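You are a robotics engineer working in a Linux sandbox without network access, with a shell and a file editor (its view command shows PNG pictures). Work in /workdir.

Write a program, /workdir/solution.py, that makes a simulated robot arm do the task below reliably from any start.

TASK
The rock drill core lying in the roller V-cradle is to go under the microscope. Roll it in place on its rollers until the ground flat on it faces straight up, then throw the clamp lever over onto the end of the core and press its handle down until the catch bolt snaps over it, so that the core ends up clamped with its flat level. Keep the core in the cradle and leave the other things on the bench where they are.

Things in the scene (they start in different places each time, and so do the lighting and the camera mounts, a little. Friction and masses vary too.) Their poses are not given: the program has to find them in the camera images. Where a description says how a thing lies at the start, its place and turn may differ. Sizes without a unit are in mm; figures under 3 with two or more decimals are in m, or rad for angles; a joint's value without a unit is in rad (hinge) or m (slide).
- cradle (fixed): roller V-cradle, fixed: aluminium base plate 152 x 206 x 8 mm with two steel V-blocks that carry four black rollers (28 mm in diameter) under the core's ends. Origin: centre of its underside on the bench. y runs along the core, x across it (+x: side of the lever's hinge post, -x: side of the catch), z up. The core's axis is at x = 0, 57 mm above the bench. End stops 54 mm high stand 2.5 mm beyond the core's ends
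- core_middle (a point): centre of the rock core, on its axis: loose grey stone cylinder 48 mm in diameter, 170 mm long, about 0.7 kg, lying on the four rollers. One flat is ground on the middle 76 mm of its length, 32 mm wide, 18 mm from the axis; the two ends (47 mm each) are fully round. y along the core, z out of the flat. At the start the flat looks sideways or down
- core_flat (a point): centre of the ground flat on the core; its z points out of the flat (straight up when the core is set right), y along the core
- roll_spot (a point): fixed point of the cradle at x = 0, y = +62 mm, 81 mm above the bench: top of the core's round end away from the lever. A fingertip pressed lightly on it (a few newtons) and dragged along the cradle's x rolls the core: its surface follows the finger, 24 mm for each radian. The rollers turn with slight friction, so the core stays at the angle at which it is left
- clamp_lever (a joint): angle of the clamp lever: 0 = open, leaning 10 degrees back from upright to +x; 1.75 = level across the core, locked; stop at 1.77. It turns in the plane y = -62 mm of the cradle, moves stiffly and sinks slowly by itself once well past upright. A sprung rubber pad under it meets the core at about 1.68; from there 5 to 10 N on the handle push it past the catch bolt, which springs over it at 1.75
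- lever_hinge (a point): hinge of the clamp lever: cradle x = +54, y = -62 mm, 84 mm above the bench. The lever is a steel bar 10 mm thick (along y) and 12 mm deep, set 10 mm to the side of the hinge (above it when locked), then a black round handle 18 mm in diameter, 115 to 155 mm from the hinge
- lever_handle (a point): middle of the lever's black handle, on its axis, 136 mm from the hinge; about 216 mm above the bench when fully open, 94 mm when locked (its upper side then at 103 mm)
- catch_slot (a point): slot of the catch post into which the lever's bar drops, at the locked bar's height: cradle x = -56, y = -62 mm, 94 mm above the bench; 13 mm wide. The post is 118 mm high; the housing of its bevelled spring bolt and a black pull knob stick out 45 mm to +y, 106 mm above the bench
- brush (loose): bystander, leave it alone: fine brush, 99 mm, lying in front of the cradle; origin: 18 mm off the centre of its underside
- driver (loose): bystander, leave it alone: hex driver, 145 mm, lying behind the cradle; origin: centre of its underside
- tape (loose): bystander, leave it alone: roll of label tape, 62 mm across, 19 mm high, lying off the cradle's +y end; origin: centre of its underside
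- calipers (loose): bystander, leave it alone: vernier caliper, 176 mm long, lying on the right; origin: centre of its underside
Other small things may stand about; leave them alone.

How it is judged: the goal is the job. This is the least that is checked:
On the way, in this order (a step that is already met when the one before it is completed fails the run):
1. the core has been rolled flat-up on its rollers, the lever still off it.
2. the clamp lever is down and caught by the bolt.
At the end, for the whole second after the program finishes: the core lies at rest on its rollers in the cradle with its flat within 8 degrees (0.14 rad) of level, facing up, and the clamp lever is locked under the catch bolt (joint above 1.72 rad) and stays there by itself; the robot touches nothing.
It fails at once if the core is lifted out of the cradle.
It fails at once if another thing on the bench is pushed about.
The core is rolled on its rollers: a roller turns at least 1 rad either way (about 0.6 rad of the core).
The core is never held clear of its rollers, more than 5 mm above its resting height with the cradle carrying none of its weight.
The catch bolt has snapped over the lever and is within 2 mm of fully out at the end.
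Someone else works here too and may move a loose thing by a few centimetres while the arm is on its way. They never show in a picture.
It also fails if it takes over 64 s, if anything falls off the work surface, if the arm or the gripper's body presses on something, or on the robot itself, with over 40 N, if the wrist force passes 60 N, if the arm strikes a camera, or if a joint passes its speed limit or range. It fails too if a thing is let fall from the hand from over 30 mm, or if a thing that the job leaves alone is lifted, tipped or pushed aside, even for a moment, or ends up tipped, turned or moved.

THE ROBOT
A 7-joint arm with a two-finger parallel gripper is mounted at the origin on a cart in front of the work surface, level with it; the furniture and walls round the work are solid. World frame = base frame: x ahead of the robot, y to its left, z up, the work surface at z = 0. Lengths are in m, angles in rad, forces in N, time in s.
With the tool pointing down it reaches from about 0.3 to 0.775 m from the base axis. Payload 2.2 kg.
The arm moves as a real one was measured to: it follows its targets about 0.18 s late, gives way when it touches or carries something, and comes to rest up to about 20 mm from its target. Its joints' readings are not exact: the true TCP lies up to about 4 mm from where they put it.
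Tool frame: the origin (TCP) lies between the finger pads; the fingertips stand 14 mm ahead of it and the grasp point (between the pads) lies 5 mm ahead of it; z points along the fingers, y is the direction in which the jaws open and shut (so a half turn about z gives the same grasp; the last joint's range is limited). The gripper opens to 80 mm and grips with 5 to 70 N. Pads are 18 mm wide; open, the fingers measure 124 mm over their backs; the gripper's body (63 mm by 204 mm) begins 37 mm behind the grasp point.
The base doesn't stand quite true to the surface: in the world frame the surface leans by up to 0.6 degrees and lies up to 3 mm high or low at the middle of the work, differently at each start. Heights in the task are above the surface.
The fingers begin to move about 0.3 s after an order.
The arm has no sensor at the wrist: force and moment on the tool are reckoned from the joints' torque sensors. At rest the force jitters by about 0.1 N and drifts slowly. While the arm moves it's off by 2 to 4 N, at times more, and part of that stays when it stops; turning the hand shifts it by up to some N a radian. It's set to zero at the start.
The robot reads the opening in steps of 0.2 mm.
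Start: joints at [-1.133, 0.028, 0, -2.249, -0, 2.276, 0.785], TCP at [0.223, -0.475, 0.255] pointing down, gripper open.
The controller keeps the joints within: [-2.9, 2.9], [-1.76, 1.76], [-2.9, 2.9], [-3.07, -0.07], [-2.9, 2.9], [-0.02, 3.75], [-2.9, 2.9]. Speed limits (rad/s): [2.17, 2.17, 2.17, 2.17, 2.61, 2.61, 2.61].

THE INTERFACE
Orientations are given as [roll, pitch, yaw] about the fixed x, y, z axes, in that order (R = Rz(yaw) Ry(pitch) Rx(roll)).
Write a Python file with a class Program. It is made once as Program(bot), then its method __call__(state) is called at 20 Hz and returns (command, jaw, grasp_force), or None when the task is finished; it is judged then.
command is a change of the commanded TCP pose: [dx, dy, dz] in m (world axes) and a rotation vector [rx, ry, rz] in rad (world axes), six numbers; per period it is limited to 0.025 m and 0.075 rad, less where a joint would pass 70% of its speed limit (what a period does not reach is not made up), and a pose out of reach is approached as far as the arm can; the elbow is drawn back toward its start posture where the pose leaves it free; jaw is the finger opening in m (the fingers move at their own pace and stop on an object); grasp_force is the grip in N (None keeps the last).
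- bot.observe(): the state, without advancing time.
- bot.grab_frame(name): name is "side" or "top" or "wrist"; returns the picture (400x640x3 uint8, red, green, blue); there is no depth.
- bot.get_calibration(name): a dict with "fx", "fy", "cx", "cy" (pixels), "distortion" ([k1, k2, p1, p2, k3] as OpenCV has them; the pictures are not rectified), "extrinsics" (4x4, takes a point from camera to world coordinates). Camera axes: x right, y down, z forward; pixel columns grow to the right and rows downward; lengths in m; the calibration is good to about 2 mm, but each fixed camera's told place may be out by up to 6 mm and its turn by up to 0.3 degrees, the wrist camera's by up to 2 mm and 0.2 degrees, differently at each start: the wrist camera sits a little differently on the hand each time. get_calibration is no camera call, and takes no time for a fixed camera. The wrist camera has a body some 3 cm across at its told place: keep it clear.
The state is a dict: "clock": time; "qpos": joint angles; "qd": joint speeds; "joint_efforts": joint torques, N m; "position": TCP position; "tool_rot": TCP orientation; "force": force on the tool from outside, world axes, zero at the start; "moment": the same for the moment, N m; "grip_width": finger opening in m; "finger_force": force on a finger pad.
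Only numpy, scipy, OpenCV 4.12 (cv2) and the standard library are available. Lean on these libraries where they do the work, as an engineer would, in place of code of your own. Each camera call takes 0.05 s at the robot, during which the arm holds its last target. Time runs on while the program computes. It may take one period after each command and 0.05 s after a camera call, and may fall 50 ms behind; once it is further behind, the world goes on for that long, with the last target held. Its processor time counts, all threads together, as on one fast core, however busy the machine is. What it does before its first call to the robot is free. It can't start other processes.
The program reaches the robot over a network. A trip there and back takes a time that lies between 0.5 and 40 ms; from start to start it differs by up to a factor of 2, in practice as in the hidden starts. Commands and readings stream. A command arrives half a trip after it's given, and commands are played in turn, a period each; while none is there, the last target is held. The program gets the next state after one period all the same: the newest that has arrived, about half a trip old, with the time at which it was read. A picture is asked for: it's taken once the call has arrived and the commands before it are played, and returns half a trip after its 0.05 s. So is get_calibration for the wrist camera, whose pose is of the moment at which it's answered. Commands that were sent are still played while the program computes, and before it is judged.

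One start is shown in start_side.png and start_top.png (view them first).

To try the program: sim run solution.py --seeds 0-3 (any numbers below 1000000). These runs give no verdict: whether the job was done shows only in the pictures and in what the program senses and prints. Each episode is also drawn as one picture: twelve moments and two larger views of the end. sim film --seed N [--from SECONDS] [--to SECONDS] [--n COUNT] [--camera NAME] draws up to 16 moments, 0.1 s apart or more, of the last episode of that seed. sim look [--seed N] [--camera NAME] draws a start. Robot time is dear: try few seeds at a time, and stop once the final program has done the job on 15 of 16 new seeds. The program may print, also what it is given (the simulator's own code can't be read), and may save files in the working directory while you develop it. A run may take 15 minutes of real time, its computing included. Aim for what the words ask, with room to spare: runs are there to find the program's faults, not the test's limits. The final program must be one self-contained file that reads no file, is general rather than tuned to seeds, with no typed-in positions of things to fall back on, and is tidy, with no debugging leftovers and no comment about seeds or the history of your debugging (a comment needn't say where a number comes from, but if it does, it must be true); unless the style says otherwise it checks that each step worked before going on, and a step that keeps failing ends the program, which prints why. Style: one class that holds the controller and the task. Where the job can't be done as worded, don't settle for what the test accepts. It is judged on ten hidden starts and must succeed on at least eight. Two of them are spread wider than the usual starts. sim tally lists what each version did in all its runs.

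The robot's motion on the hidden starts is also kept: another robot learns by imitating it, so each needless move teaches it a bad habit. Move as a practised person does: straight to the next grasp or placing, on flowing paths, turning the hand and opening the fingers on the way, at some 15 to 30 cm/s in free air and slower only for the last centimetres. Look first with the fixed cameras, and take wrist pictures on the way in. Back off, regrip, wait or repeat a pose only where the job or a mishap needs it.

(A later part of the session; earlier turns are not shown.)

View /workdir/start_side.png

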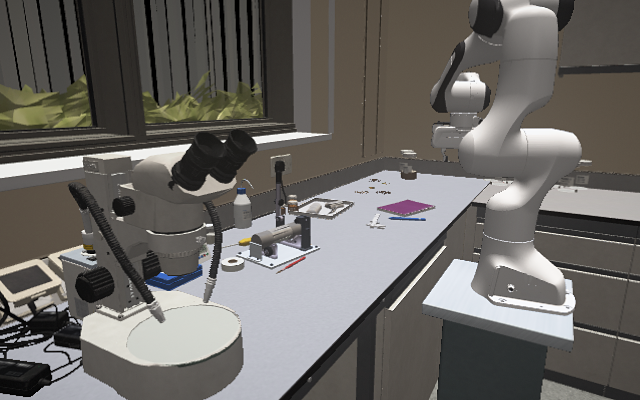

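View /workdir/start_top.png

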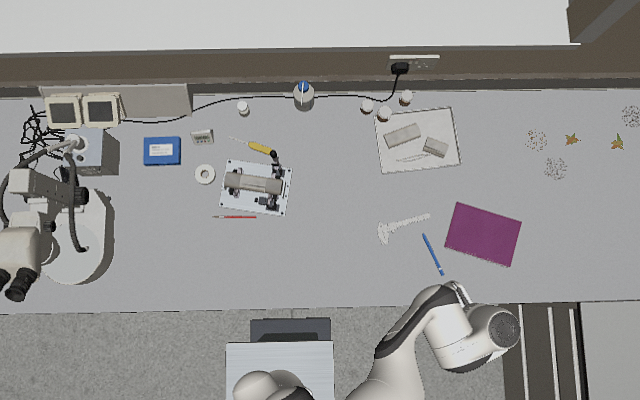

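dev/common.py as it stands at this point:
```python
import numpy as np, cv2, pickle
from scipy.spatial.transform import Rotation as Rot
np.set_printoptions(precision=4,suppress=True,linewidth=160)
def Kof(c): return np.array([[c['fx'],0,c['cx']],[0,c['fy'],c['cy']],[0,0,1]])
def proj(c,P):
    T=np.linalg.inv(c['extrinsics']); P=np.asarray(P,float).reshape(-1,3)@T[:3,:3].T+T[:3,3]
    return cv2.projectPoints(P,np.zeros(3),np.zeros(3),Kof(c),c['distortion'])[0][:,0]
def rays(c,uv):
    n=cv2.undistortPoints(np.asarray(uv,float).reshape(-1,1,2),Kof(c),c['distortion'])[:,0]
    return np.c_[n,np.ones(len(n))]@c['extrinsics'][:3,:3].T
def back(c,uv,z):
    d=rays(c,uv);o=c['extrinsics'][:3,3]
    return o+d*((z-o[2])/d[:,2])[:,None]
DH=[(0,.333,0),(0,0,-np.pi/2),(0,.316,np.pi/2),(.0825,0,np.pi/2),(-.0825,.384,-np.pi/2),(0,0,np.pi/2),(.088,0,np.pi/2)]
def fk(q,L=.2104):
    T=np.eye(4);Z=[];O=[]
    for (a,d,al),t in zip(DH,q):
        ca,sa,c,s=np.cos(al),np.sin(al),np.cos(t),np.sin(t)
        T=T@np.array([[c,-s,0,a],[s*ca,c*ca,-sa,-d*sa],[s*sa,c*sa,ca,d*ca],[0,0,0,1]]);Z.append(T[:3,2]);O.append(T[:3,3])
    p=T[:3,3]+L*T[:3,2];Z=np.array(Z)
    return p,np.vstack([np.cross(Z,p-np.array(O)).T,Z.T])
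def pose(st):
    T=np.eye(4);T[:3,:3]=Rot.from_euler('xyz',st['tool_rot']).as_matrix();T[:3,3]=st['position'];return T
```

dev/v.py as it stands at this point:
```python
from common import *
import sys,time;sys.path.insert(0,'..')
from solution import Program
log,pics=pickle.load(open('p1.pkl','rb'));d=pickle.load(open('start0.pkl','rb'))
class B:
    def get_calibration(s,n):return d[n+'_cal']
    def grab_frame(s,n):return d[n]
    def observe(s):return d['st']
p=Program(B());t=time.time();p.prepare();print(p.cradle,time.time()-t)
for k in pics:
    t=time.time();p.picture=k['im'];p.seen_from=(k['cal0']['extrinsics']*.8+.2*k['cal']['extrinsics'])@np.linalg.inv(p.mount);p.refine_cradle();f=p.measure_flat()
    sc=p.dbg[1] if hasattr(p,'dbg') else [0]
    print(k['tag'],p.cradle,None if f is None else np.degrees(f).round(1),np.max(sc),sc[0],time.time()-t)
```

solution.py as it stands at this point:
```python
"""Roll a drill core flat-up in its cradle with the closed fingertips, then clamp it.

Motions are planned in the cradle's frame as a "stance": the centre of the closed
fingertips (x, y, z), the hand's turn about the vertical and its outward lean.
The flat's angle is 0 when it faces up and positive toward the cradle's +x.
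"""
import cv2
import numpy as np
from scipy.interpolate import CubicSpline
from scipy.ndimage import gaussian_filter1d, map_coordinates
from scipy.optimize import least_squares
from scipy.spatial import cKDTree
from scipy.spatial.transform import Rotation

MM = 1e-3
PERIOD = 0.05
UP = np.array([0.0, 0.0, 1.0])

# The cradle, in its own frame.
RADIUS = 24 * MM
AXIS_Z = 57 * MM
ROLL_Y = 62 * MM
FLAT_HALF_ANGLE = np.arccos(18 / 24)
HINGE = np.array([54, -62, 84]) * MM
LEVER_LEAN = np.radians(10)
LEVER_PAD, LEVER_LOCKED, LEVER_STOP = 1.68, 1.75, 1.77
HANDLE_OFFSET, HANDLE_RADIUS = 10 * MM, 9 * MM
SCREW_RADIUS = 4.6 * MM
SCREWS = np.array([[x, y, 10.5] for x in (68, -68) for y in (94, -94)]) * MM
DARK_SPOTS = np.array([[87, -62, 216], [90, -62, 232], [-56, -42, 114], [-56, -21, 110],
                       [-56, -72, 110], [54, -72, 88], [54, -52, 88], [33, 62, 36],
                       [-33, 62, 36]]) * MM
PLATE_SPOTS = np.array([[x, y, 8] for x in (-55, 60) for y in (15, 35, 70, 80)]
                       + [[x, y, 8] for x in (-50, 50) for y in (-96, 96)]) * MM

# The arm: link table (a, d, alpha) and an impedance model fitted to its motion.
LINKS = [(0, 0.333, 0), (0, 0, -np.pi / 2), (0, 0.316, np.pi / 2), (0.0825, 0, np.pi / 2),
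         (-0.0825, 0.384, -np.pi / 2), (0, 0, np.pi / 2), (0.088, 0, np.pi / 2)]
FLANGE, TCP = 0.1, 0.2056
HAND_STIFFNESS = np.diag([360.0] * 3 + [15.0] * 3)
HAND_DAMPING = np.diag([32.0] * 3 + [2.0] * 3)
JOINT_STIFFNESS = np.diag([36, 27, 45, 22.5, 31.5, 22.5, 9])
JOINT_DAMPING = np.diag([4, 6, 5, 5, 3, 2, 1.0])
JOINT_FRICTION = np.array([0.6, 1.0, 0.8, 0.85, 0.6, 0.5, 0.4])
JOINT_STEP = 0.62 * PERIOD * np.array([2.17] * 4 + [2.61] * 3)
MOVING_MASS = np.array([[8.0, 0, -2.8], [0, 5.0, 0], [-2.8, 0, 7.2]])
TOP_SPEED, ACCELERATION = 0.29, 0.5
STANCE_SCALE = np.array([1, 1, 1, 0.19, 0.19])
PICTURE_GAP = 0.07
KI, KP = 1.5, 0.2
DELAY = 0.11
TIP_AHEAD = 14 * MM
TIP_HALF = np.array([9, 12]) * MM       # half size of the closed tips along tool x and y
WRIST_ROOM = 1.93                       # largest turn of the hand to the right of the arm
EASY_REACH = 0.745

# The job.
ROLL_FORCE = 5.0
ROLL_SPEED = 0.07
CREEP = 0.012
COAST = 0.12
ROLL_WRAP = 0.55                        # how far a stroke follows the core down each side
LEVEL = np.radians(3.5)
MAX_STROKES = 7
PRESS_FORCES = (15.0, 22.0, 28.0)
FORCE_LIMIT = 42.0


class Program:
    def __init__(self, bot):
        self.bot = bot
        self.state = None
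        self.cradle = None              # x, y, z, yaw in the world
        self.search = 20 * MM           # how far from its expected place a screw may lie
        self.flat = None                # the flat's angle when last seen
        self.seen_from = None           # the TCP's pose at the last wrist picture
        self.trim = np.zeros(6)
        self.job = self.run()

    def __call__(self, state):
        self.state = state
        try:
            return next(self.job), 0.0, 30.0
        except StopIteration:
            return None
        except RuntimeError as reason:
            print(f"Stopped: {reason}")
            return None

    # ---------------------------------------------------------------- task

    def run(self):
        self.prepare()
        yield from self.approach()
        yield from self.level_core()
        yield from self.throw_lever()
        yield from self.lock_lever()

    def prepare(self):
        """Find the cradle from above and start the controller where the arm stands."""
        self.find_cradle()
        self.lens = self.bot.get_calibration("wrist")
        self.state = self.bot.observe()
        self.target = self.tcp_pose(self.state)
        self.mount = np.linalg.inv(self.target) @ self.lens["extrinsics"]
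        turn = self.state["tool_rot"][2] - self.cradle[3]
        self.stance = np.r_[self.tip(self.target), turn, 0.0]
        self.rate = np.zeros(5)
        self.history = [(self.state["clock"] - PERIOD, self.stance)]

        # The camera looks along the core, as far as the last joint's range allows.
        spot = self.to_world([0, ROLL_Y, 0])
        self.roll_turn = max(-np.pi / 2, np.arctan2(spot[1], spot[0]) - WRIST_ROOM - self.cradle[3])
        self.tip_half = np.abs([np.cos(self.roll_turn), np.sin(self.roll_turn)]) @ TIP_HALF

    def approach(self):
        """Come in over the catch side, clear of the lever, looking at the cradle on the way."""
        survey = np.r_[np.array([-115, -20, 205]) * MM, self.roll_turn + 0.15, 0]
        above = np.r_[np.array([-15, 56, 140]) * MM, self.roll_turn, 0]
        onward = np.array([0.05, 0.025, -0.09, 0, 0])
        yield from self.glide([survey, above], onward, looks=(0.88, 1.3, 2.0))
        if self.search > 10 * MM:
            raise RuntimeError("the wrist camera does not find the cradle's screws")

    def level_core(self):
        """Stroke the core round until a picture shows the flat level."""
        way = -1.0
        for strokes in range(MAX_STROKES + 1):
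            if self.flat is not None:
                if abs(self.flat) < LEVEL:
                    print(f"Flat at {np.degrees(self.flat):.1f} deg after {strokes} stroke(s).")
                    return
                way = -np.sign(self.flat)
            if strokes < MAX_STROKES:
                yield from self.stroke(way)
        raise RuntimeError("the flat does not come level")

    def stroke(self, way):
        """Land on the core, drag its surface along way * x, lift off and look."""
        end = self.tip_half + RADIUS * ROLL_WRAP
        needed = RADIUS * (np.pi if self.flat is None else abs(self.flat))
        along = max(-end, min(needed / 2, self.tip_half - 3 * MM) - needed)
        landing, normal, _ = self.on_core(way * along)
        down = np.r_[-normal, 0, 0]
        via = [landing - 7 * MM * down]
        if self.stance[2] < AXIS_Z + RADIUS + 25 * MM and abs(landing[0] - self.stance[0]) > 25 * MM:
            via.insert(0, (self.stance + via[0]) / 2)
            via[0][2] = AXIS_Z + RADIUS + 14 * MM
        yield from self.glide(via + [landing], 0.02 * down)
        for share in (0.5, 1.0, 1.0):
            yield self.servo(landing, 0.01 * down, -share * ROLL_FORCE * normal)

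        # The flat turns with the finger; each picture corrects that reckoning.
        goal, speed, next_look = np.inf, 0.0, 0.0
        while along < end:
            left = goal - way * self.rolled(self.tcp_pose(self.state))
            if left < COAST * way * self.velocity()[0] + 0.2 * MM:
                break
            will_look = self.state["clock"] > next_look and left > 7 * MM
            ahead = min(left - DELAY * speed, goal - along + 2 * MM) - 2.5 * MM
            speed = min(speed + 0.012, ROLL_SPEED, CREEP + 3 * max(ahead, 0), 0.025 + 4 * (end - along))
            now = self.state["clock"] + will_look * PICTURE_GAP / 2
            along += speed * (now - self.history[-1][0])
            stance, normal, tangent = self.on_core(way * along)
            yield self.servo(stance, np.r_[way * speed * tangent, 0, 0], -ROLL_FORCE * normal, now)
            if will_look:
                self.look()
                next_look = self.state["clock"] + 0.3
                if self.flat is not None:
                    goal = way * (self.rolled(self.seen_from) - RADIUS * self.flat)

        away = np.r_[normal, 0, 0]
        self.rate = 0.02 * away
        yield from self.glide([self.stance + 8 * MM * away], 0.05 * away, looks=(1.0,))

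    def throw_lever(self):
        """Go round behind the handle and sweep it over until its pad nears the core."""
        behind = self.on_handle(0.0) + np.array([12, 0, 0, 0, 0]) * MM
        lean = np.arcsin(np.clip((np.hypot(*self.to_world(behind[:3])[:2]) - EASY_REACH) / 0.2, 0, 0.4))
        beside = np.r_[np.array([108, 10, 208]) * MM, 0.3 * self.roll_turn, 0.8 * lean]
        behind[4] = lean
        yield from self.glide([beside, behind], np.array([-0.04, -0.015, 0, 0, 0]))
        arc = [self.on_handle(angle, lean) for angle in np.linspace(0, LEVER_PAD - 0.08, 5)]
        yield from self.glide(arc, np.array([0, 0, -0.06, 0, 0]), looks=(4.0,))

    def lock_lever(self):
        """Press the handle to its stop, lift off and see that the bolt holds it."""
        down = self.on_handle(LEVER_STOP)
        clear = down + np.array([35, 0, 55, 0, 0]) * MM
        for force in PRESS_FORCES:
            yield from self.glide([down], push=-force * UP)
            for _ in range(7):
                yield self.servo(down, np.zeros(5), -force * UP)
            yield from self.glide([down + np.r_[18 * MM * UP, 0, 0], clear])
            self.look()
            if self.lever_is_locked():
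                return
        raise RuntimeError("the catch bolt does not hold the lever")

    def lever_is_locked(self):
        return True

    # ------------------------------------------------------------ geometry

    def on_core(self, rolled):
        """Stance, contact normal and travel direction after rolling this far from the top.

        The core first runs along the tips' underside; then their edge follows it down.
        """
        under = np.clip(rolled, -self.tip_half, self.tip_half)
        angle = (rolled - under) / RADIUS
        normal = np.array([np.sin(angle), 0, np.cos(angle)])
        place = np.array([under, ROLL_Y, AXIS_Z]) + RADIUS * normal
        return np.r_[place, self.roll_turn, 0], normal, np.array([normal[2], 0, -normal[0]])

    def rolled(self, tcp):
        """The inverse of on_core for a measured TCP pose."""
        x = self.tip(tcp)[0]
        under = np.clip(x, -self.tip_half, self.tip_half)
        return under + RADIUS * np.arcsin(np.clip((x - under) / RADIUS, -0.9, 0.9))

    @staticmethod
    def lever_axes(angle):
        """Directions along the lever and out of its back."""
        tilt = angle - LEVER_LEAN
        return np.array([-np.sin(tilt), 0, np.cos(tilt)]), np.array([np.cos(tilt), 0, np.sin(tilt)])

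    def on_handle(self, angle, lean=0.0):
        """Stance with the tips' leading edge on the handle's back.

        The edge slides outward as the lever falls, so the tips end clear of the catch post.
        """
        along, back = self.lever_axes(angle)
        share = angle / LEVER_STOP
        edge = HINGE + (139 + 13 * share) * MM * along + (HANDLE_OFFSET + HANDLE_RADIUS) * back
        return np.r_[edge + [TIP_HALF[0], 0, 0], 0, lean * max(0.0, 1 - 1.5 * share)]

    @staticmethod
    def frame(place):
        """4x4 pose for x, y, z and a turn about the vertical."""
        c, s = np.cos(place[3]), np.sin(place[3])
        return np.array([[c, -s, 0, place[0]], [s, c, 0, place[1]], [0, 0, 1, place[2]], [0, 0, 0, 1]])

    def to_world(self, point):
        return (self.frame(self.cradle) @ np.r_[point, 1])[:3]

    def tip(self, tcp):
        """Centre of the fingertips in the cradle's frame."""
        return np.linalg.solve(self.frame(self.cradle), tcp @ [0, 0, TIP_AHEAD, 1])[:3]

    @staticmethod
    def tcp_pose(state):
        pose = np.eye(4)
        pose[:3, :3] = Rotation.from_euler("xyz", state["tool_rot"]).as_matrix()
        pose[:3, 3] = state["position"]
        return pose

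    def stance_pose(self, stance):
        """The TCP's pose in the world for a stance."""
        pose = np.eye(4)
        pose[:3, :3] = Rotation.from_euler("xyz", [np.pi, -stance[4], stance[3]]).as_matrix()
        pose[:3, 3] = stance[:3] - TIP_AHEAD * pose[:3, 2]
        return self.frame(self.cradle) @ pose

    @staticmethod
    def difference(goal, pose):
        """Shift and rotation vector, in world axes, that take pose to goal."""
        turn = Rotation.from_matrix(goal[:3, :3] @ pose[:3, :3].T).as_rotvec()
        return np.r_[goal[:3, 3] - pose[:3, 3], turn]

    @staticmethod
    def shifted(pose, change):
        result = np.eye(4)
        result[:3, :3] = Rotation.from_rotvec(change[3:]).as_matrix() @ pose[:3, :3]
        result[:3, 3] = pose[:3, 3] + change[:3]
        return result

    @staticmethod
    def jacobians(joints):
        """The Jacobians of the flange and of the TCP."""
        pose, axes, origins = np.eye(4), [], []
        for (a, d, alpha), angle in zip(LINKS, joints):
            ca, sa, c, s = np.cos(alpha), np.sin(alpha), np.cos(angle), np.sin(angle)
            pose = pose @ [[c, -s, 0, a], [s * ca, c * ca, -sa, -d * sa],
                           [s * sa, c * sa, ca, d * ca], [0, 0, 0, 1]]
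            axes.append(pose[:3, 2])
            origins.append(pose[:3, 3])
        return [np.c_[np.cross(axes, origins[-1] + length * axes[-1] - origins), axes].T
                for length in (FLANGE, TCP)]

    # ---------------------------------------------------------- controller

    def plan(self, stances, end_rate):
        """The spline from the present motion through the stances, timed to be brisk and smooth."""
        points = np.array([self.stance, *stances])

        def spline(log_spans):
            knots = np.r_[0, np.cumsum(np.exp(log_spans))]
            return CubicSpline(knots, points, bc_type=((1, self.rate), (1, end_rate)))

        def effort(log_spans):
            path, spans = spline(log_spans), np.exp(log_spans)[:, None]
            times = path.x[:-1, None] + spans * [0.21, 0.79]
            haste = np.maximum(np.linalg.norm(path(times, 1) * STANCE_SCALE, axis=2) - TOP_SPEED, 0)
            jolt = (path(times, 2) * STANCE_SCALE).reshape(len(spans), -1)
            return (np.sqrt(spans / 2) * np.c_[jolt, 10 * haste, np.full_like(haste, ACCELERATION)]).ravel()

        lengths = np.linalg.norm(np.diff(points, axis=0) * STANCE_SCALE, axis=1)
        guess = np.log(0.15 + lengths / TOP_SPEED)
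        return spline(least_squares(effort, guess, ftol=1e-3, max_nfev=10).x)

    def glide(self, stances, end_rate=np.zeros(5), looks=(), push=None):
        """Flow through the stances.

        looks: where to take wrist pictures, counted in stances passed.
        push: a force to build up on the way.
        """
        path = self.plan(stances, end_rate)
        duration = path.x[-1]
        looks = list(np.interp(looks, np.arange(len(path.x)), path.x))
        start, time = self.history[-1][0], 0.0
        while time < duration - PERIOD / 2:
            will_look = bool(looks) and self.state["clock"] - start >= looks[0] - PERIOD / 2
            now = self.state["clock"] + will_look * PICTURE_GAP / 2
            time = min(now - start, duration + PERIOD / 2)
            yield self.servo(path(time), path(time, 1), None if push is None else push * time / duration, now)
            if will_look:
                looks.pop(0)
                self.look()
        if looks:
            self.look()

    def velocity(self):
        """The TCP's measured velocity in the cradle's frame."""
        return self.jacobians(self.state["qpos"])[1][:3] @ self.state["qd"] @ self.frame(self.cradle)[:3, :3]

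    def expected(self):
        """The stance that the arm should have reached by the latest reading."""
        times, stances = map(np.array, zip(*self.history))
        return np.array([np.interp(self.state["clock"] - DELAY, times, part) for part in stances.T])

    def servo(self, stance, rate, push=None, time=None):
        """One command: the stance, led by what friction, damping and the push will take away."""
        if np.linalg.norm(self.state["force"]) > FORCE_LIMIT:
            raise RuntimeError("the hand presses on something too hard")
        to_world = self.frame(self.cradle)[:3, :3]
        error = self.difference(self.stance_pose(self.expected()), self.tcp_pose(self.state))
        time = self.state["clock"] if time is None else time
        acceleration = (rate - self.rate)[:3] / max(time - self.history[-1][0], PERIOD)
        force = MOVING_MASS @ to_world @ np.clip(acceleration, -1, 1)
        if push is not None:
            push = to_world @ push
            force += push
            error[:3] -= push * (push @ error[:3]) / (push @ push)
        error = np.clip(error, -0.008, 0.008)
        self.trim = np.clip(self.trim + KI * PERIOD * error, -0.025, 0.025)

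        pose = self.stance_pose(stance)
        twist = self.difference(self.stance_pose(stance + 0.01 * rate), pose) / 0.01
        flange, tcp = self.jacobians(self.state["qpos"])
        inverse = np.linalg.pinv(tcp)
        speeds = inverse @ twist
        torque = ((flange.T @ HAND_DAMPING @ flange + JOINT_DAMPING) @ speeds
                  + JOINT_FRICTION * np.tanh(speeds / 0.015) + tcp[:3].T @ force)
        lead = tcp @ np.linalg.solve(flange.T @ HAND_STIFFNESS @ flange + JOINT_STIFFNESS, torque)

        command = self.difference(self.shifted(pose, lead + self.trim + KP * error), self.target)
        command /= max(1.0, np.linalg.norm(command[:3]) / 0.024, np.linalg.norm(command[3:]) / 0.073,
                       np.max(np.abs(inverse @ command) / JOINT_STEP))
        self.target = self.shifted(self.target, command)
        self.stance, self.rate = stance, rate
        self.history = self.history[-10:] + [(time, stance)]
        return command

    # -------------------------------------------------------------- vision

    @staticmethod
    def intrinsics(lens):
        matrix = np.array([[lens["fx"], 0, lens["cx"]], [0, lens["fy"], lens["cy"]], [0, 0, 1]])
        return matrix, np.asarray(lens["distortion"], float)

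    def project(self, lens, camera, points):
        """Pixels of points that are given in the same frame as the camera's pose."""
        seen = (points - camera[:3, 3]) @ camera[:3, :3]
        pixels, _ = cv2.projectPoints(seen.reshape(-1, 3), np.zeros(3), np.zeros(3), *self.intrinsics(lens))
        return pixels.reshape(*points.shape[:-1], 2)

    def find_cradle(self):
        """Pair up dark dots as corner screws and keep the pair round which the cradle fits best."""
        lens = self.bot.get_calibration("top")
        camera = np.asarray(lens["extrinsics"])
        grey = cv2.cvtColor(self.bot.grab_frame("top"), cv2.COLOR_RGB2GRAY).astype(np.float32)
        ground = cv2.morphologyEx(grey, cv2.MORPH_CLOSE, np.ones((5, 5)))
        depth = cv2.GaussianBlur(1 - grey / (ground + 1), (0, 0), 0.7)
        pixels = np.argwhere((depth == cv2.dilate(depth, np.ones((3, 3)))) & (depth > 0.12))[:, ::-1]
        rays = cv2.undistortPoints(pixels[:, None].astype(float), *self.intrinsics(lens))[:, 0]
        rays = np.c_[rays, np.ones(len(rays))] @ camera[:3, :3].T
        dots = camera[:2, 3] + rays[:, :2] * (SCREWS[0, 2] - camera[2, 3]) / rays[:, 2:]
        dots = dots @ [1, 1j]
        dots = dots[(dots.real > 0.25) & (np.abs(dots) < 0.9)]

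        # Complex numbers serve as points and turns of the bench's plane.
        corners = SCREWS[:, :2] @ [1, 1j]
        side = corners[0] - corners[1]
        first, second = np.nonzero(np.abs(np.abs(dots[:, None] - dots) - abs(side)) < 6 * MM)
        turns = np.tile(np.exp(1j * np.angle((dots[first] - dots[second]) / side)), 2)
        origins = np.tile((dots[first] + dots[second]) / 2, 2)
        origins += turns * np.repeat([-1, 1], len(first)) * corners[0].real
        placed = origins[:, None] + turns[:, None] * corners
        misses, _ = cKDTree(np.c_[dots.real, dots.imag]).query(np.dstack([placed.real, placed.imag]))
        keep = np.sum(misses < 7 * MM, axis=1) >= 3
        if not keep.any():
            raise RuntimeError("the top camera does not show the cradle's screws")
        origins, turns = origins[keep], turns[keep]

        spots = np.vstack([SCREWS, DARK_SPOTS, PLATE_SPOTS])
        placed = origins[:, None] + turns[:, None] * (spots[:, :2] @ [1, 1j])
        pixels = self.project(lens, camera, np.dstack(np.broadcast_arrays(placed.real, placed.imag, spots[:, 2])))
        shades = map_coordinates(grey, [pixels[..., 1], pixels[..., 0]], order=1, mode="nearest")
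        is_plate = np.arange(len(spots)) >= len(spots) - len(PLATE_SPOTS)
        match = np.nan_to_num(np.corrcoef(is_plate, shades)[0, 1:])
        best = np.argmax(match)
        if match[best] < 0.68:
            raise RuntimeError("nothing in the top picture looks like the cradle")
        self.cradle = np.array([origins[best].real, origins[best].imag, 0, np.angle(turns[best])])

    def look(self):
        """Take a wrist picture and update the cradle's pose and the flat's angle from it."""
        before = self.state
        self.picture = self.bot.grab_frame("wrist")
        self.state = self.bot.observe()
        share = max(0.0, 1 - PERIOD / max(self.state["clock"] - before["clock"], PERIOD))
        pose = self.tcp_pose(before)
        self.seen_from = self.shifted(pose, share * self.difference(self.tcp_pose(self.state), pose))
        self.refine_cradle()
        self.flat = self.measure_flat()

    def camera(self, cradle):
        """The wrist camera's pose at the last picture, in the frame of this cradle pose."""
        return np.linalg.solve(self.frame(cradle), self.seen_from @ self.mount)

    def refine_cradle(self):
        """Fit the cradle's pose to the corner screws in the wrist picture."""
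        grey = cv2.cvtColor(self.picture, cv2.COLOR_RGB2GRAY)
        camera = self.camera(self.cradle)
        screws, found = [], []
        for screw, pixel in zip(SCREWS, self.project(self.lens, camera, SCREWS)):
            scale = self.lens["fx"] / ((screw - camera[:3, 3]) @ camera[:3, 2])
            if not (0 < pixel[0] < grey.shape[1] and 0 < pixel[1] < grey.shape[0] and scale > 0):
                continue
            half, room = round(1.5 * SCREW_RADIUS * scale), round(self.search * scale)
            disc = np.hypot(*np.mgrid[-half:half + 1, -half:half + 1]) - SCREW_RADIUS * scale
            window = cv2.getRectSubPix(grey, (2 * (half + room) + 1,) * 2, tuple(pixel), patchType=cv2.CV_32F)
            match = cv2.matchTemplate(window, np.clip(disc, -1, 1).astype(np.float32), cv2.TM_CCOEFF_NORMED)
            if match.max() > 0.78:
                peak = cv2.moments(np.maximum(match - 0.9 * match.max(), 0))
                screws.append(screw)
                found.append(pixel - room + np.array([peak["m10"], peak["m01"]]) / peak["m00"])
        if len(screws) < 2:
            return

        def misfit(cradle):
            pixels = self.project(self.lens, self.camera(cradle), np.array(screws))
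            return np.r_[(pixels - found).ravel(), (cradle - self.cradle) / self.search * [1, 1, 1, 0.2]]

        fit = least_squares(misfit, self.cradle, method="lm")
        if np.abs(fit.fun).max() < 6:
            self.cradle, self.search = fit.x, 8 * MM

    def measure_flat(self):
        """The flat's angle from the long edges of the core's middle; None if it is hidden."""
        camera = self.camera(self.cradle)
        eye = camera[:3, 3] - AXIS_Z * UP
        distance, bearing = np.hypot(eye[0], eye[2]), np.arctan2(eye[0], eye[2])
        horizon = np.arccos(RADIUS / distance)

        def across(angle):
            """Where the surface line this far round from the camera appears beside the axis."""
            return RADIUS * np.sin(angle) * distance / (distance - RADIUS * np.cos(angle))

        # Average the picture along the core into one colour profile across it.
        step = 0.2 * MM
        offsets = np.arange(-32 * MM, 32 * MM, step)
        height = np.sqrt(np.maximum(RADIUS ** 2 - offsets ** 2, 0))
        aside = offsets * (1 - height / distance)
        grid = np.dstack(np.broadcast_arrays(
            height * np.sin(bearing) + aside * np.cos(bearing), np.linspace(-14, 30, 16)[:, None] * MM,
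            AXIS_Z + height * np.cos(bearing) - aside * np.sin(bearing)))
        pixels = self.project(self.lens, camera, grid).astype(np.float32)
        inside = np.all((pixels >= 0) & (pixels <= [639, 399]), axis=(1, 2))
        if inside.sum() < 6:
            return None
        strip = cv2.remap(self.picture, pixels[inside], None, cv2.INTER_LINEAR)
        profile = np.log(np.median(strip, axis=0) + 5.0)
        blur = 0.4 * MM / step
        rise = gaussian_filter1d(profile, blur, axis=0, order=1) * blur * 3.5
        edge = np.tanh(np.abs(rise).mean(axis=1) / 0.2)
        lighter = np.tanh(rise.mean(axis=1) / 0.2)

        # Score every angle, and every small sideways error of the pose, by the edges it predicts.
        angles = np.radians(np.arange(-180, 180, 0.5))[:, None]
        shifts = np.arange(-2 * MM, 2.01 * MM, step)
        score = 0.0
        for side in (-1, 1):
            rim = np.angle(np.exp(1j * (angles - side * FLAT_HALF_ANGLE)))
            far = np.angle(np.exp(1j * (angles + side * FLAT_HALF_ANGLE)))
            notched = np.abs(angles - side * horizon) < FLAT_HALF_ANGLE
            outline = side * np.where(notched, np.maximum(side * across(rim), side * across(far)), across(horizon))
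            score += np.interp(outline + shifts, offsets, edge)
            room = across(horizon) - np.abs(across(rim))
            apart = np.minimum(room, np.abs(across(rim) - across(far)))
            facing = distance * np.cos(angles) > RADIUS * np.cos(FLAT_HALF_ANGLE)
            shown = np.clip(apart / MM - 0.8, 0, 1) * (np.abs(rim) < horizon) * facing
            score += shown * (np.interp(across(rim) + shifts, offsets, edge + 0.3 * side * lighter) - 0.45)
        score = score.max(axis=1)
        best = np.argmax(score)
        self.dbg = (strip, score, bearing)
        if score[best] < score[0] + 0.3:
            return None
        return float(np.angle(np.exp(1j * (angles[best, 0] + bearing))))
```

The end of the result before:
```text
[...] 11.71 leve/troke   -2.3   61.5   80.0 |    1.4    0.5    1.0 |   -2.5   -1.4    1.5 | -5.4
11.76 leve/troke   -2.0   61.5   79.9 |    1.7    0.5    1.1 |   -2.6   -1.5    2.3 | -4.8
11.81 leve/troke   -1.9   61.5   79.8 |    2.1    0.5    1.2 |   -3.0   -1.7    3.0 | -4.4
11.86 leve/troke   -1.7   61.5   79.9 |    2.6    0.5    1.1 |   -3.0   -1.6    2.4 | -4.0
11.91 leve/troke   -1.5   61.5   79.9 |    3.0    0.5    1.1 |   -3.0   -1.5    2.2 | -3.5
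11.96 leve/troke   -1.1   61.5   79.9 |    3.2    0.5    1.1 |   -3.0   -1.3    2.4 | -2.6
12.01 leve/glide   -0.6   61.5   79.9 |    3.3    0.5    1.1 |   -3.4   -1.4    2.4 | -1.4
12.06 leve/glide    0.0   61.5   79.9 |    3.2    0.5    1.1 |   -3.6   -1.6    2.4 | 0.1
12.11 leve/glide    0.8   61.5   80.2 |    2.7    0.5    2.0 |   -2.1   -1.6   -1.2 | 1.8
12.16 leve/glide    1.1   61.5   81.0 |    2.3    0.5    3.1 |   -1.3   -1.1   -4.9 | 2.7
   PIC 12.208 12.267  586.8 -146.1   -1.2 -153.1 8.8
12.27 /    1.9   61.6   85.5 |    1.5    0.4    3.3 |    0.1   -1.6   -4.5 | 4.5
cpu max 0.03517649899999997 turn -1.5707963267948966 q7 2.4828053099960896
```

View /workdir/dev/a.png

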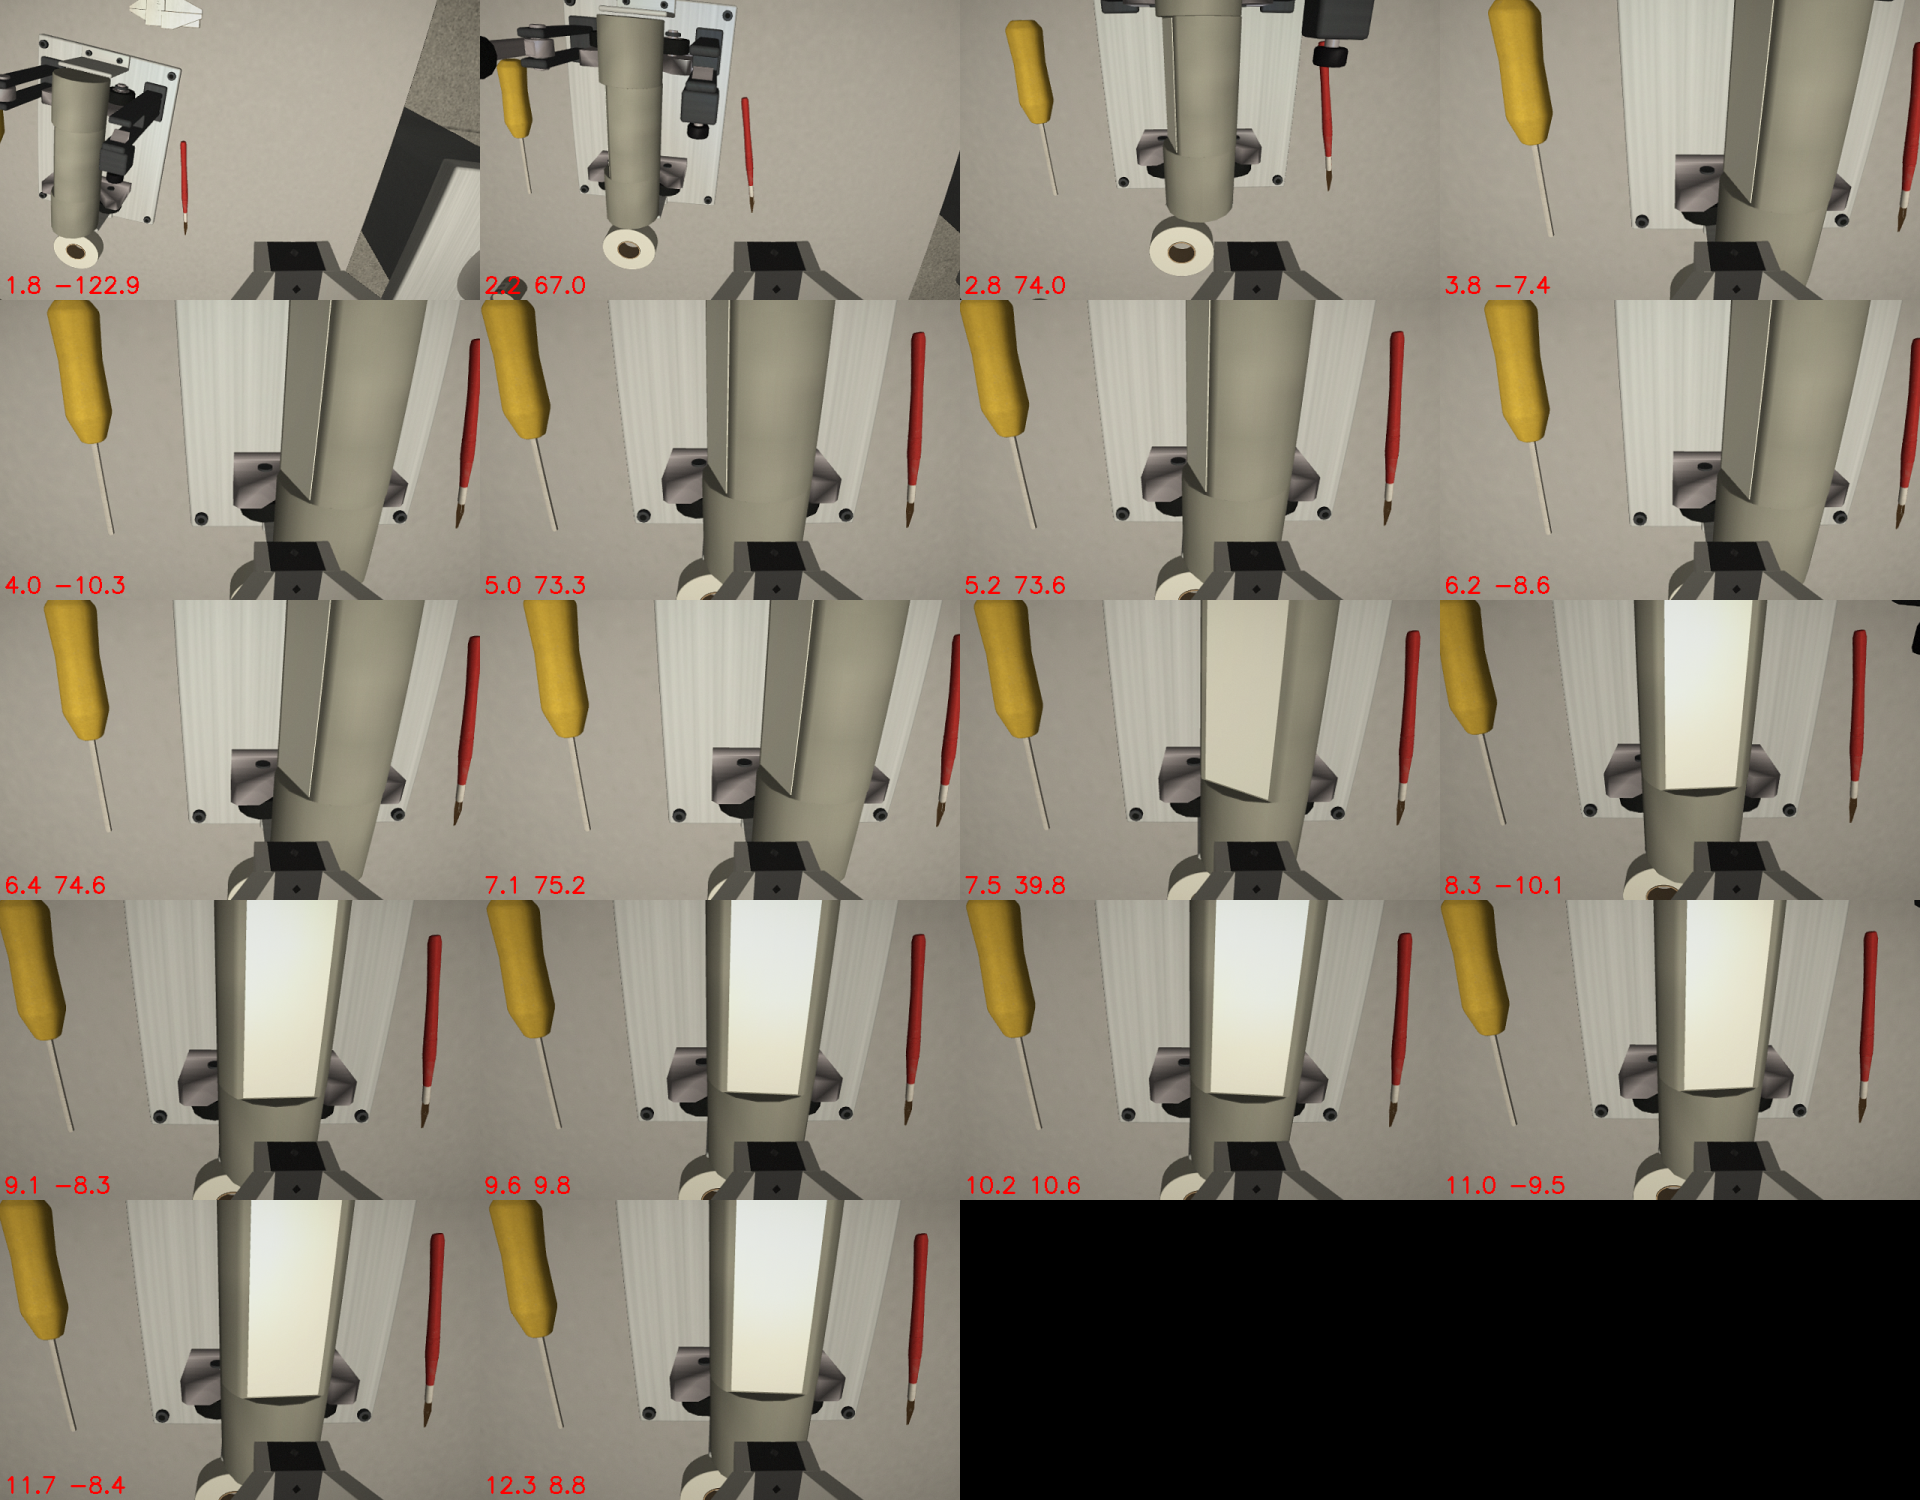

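```bash
cd /workdir/dev; cat > v.py <<'E'
from common import *
d=pickle.load(open('runs/r0.pkl','rb'));P=d['pics']
ims=[cv2.resize(P[i]['im'][120:330,260:520],None,fx=3.6,fy=3.6,interpolation=2) for i in (3,10,11,13)]
cv2.imwrite('a.png',np.vstack([np.hstack(ims[:2]),np.hstack(ims[2:])])[:,:,::-1])
import sys;sys.path.insert(0,'..')
from solution import Program
for i in (11,13,14):
    p=P[i];c=dict(d['top']['wrist_cal']);c['extrinsics']=np.linalg.solve(Program.frame(p['cradle']),p['seen']@d['mount'])
    for row in (60,200):
        g=p['im'][row].astype(float).sum(1);e=np.abs(np.convolve(g,[1,0,-1],'same'));k=[u for u in range(230,520) if e[u]>35 and e[u]>=e[u-2:u+3].max()]
        print(i,row,c['extrinsics'][:3,3],k,back(c,[(u,row) for u in k],.075)[:,0]*1000)
E
python v.py
```

View /workdir/dev/a.png

```text
11 60 [ 0.007  -0.0214  0.1766] [260, 285, 299, 411, 421, 422, 430, 518] [ 21.8379  15.6224  12.1475 -15.7235 -18.236  -18.4876 -20.5032 -43.0854]
11 200 [ 0.007  -0.0214  0.1766] [233, 266, 287, 300, 398, 408, 415, 432, 492] [ 31.5776  22.1777  16.22    12.5373 -15.2815 -18.1433 -20.151  -25.0442 -42.5725]
13 60 [ 0.0184 -0.0231  0.176 ] [300, 321, 324, 333, 449, 459, 473] [ 23.2561  18.0797  17.3403  15.1216 -13.717  -16.2433 -19.7967]
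13 200 [ 0.0184 -0.0231  0.176 ] [260, 301, 320, 330, 431, 453, 517] [ 35.1865  23.6404  18.2998  15.4888 -13.0995 -19.4245 -38.1862]
14 60 [ 0.0196 -0.0219  0.1734] [306, 327, 330, 339, 458, 470, 482] [ 23.262   18.2219  17.5019  15.3416 -13.477  -16.4338 -19.4051]
14 200 [ 0.0196 -0.0219  0.1734] [263, 305, 325, 335, 439, 460] [ 35.44    23.9232  18.4504  15.7141 -12.9481 -18.8293]
```

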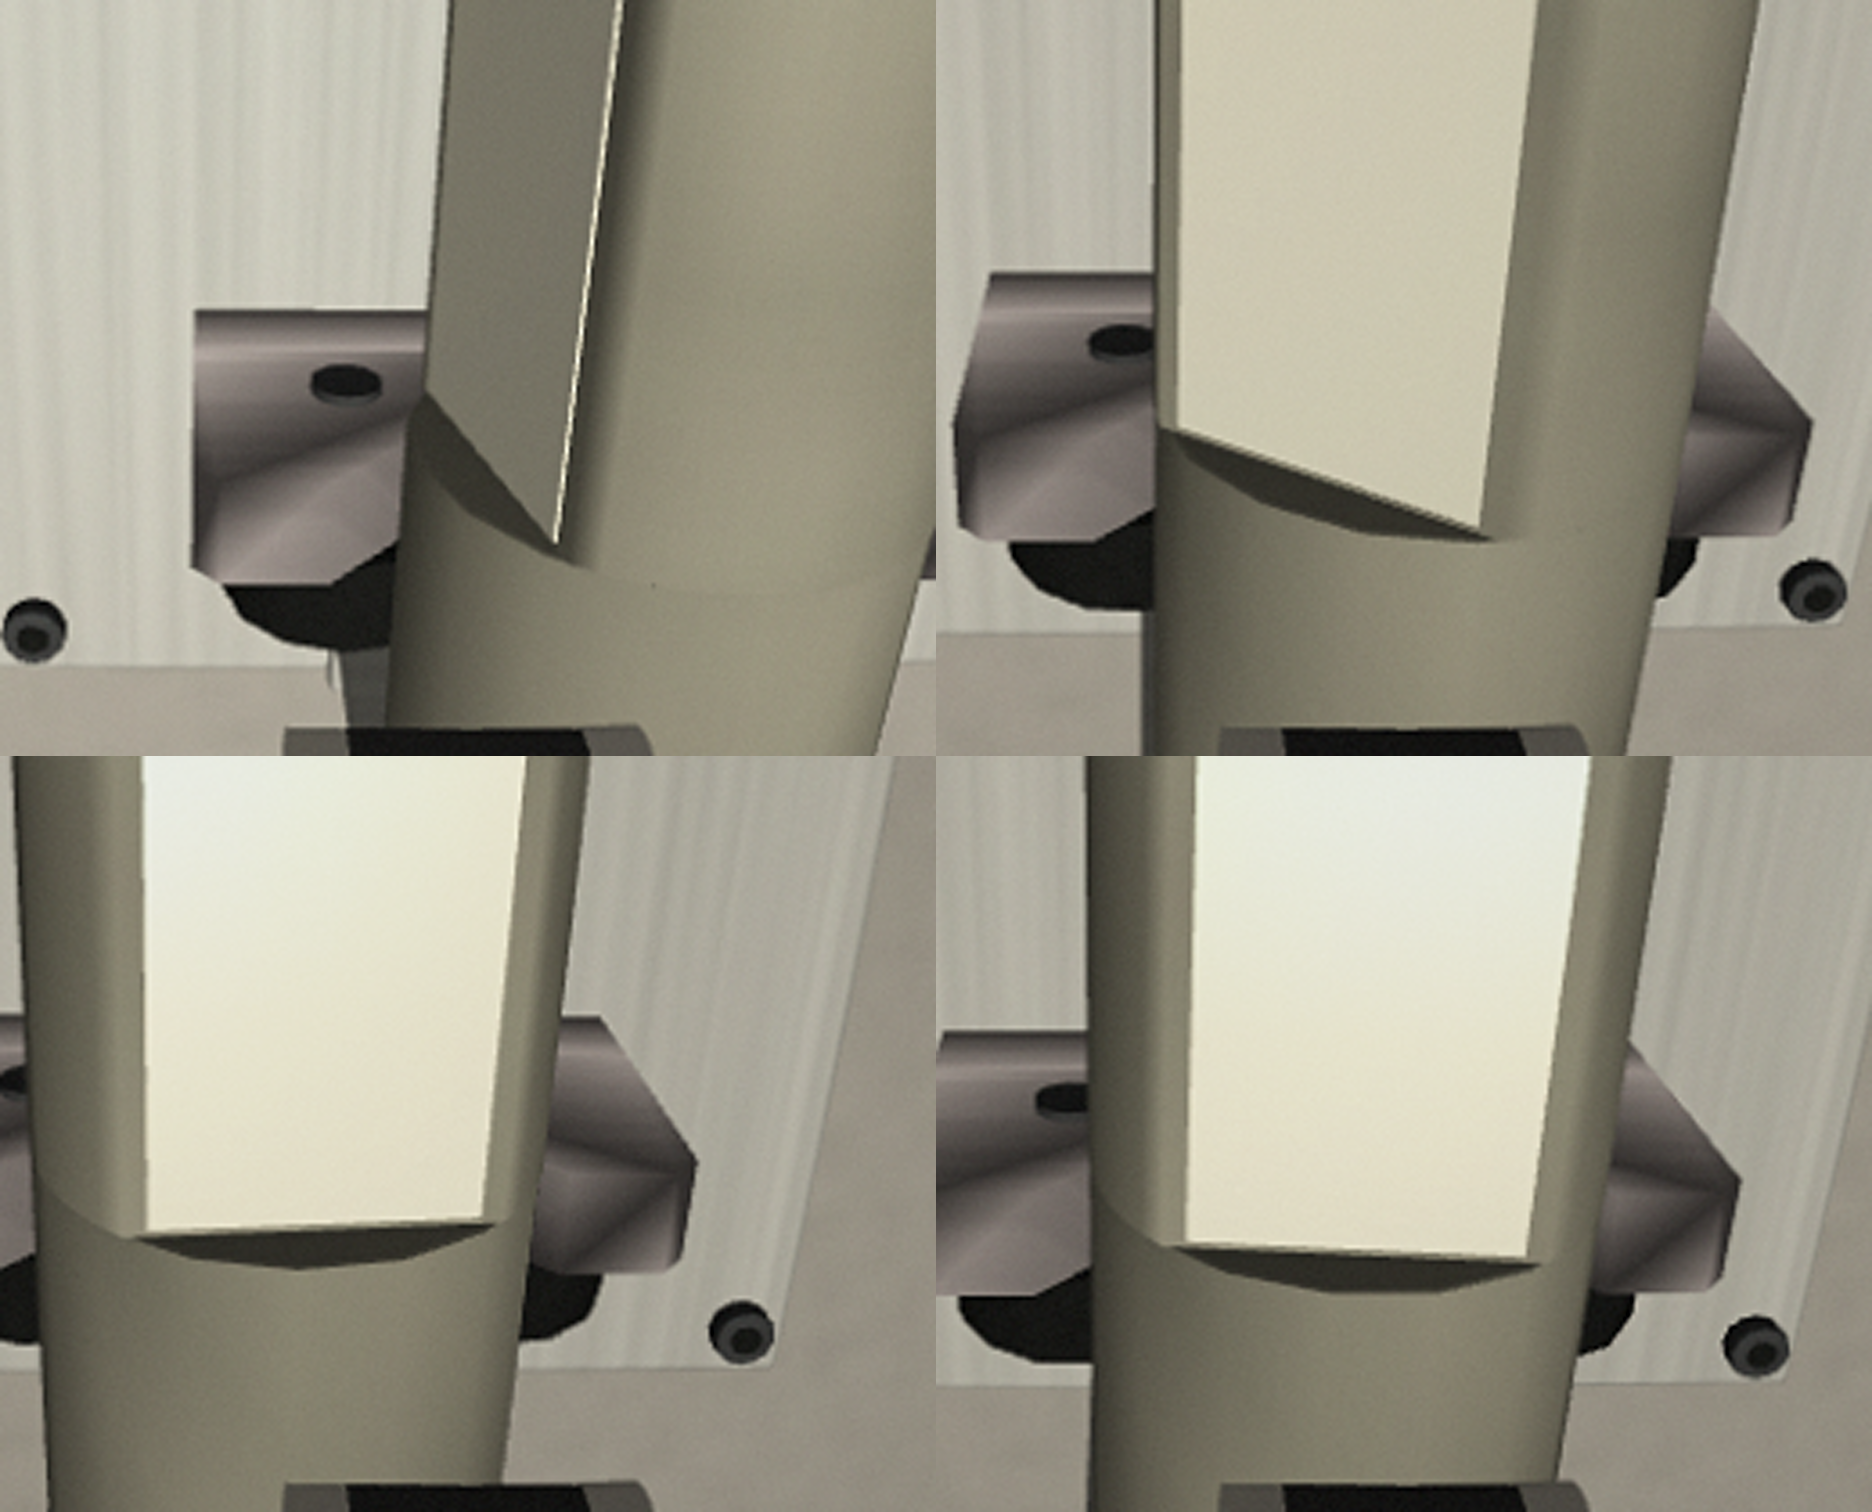

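```bash
cd /workdir; python - <<'E'
s=open('solution.py').read()
a=s.index('    def measure_flat')
s=s[:a]+'''    def sample(self, points):
        """Log colours of the wrist picture at points of the cradle's frame; NaN outside it."""
        pixels = self.project(self.lens, self.camera(self.cradle), points).astype(np.float32)
        colours = np.log(cv2.remap(self.picture, pixels, None, cv2.INTER_LINEAR) + 5.0)
        colours[np.any((pixels < 0) | (pixels > np.array(self.picture.shape[1::-1]) - 1), axis=-1)] = np.nan
        return colours

    def measure_flat(self):
        """The flat's angle in the wrist picture, or None if it is hidden.

        Every angle is scored by the edges that it predicts along the core's middle (the outline,
        which the flat notches, and the polished face's borders) and by the dark step at the flat's end.
        """
        eye = self.camera(self.cradle)[:3, 3] - AXIS_Z * UP
        distance, bearing = np.hypot(eye[0], eye[2]), np.arctan2(eye[0], eye[2])
        horizon = np.arccos(RADIUS / distance)

        def across(angle, radius=RADIUS):
            """How far beside the axis a line appears that lies this far round from the camera."""
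            return radius * np.sin(angle) * distance / (distance - radius * np.cos(angle))

        def surface(angle, radius, ys):
            return np.dstack(np.broadcast_arrays(radius * np.sin(angle + bearing), ys[:, None],
                                                 AXIS_Z + radius * np.cos(angle + bearing)))

        step = 0.2 * MM
        offsets = np.arange(-30 * MM, 30 * MM, step)
        height = np.sqrt(np.maximum(RADIUS ** 2 - offsets ** 2, 0))
        aside = offsets * (1 - height / distance)
        strip = self.sample(surface(np.arctan2(aside, height), np.hypot(aside, height), np.linspace(-8, 30, 16) * MM))
        strip = strip[np.isfinite(strip).all(axis=(1, 2))]
        if len(strip) < 6:
            return None
        blur = 0.4 * MM / step
        rise = gaussian_filter1d(np.median(strip, axis=0), blur, axis=0, order=1) * blur
        edge = np.tanh(np.abs(rise).mean(axis=1) / 0.08)

        angles = np.radians(np.arange(-180, 180, 0.5))[:, None]
        shifts = np.arange(-2 * MM, 2.01 * MM, step)
        facing = np.clip((distance * np.cos(angles) - FLAT_HEIGHT) / (0.15 * distance), 0, 1)
        rim_angle = np.arccos(FLAT_HEIGHT / RADIUS)
        rims = np.array([across(angles - rim_angle), across(angles + rim_angle)])
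        score = 0.0
        for side in (-1, 1):
            notched = np.abs(angles - side * horizon) < rim_angle
            outline = np.where(notched, np.max(side * rims, axis=0), across(horizon))
            score += np.interp(side * outline + shifts, offsets, edge)
            border = across(angles + side * np.arctan2(*POLISH), np.hypot(*POLISH))
            shown = facing * np.clip((outline - side * border) / MM - 0.6, 0, 1)
            score += shown * (np.interp(border + shifts, offsets, edge) - 0.45)
        score = score.max(axis=1)

        fan = np.radians(np.arange(-72, 73, 3))
        shades = self.sample(surface(fan, 21.5 * MM, np.linspace(27, 48, 43) * MM)).mean(axis=2)
        dip = np.tanh(np.nan_to_num(np.minimum(shades[0], shades[-1]) - shades.min(axis=0)) / 0.25)
        middle = np.abs(angles - fan) < np.radians(18)
        score += facing[:, 0] * (middle @ (dip - 0.35)) / middle.sum(axis=1).max()

        best = np.argmax(score)
        self.dbg = (strip, score, bearing)
        if score[best] < score[0] + 0.3:
            return None
        return float(np.angle(np.exp(1j * (angles[best, 0] + bearing))))
'''
s=s.replace("FLAT_HALF_ANGLE = np.arccos(18 / 24)","FLAT_HEIGHT = 18 * MM\nPOLISH = np.array([14.1, 18.3]) * MM     # half width and height of the flat's polished face")
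s=s.replace("TIP_HALF = np.array([9, 12])","TIP_HALF = np.array([9, 14.5])")
open('solution.py','w').write(s)
E
cd dev; cat > replay.py <<'E'
from common import *
import sys,time;sys.path.insert(0,'/workdir')
from solution import Program
for r in sys.argv[1:]:
    d=pickle.load(open(f'/workdir/dev/runs/r{r}.pkl','rb'));p=Program(None);p.lens=d['top']['wrist_cal'];p.mount=d['mount'];p.roll_turn=d['turn'];p.tip_half=.0145
    print('run',r)
    for k in d['pics']:
        t=time.time();p.picture=k['im'];p.seen_from=k['seen'];p.cradle=k['c0'];p.search=k['search'];p.refine_cradle();p.dbg=None;f=p.measure_flat();t=time.time()-t
        ph=d['log'][min(k['i'],len(d['log'])-1)]['ph'];s=''
        if p.dbg:
            sc=p.dbg[1];b=sc.argmax();far=np.abs((np.arange(720)-b+360)%720-360)>50;j=np.where(far,sc,-9).argmax();be=np.degrees(p.dbg[2])
            s=f'bear {be:5.1f} best {b/2-180+be:6.1f} gain {sc[b]-sc[0]:.2f} hidden {sc[0]:.2f} second {j/2-180+be:6.1f} margin {sc[b]-sc[j]:.2f}'
        print(f"{k['after']['clock']:5.2f} {ph[:4]}/{ph[-5:]} z{p.tip(k['seen'])[2]*1000:4.0f}",'  None' if f is None else f'{np.degrees(f):6.1f}',f"f-s {'     -' if f is None else f'{np.degrees(f-p.rolled(k['seen'])/.024):6.1f}'}",s,(p.cradle*1000).round(1),'' if (p.cradle!=k['c0']).any() else 'NOFIT')
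E
python replay.py 0
```

```text
run 0
 1.76 appr/glide z 226 -123.4 f-s  -24.7 bear -25.9 best -123.4 gain 0.75 hidden 1.00 second   72.6 margin 0.05 [ 586.6 -154.9   -3.6 -163.2] 
 2.22 appr/glide z 192   66.0 f-s  164.8 bear -15.5 best   66.0 gain 1.03 hidden 1.15 second -110.0 margin 1.00 [ 587.8 -150.8   -2.9 -166.9] 
 2.77 leve/glide z 144   72.5 f-s  114.8 bear  -0.0 best   72.5 gain 1.74 hidden 1.09 second   98.0 margin 0.91 [ 586.8 -148.4   -1.9 -156.8] 
 3.82 leve/glide z  79   74.6 f-s   17.4 bear  19.6 best   74.6 gain 1.05 hidden 1.94 second   49.1 margin 0.90 [ 586.6 -145.2   -2.4 -154.1] 
 4.03 leve/glide z  81   71.7 f-s   16.9 bear  18.7 best   71.7 gain 0.94 hidden 1.97 second   46.2 margin 0.89 [ 587.  -145.    -1.8 -153.5] 
 5.03 leve/glide z  80   71.8 f-s   77.0 bear   7.3 best   71.8 gain 1.90 hidden 1.06 second  103.8 margin 0.99 [ 586.7 -145.9   -1.8 -153. ] 
 5.22 leve/glide z  81   71.6 f-s   77.4 bear   7.6 best   71.6 gain 1.87 hidden 1.07 second  105.6 margin 0.96 [ 586.9 -146.    -1.6 -152.9] 
 6.23 leve/glide z  79   73.9 f-s   19.1 bear  19.4 best   73.9 gain 0.98 hidden 1.96 second   48.4 margin 0.85 [ 586.3 -145.3   -2.3 -154.5] 
 6.43 leve/glide z  81   67.1 f-s   14.8 bear  18.6 best   67.1 gain 0.92 hidden 1.98 second   -3.4 margin 0.84 [ 586.6 -145.5   -2.1 -154.3] 
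 7.09 leve/troke z  79   71.7 f-s   18.0 bear  19.2 best   71.7 gain 0.94 hidden 1.98 second   -2.3 margin 0.92 [ 586.2 -145.3   -2.3 -154.7] 
 7.54 leve/troke z  80   33.8 f-s   19.1 bear  11.3 best   33.8 gain 1.71 hidden 1.75 second   67.8 margin 1.33 [ 586.3 -145.7   -2.  -154. ] 
 8.34 leve/glide z  84   -5.1 f-s   22.0 bear   3.4 best   -5.1 gain 1.72 hidden 1.98 second  -30.6 margin 1.50 [ 586.6 -146.4   -1.4 -153.6] 
 9.10 leve/troke z  80   -3.3 f-s    5.9 bear   7.2 best   -3.3 gain 1.72 hidden 1.96 second  -29.3 margin 1.45 [ 586.5 -146.1   -1.8 -153.4] 
 9.60 leve/glide z  83    4.3 f-s    4.1 bear   8.8 best    4.3 gain 1.72 hidden 1.97 second   32.3 margin 1.57 [ 586.6 -146.1   -1.7 -153.6] 
10.25 leve/troke z  80    5.1 f-s    1.4 bear   9.6 best    5.1 gain 1.72 hidden 1.97 second  -24.9 margin 1.57 [ 586.4 -146.    -1.9 -153.8] 
11.01 leve/glide z  84   -5.0 f-s    5.1 bear   6.5 best   -5.0 gain 1.71 hidden 1.97 second  -30.5 margin 1.39 [ 586.6 -146.3   -1.5 -153.9] 
11.66 leve/troke z  80   -4.4 f-s    1.7 bear   7.6 best   -4.4 gain 1.71 hidden 1.97 second  -29.9 margin 1.41 [ 586.4 -146.    -1.9 -153.7] 
12.27 / z  83    2.8 f-s   -0.6 bear   9.3 best    2.8 gain 1.70 hidden 1.96 second  -26.2 margin 1.55 [ 586.8 -146.1   -1.2 -153.1]
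```

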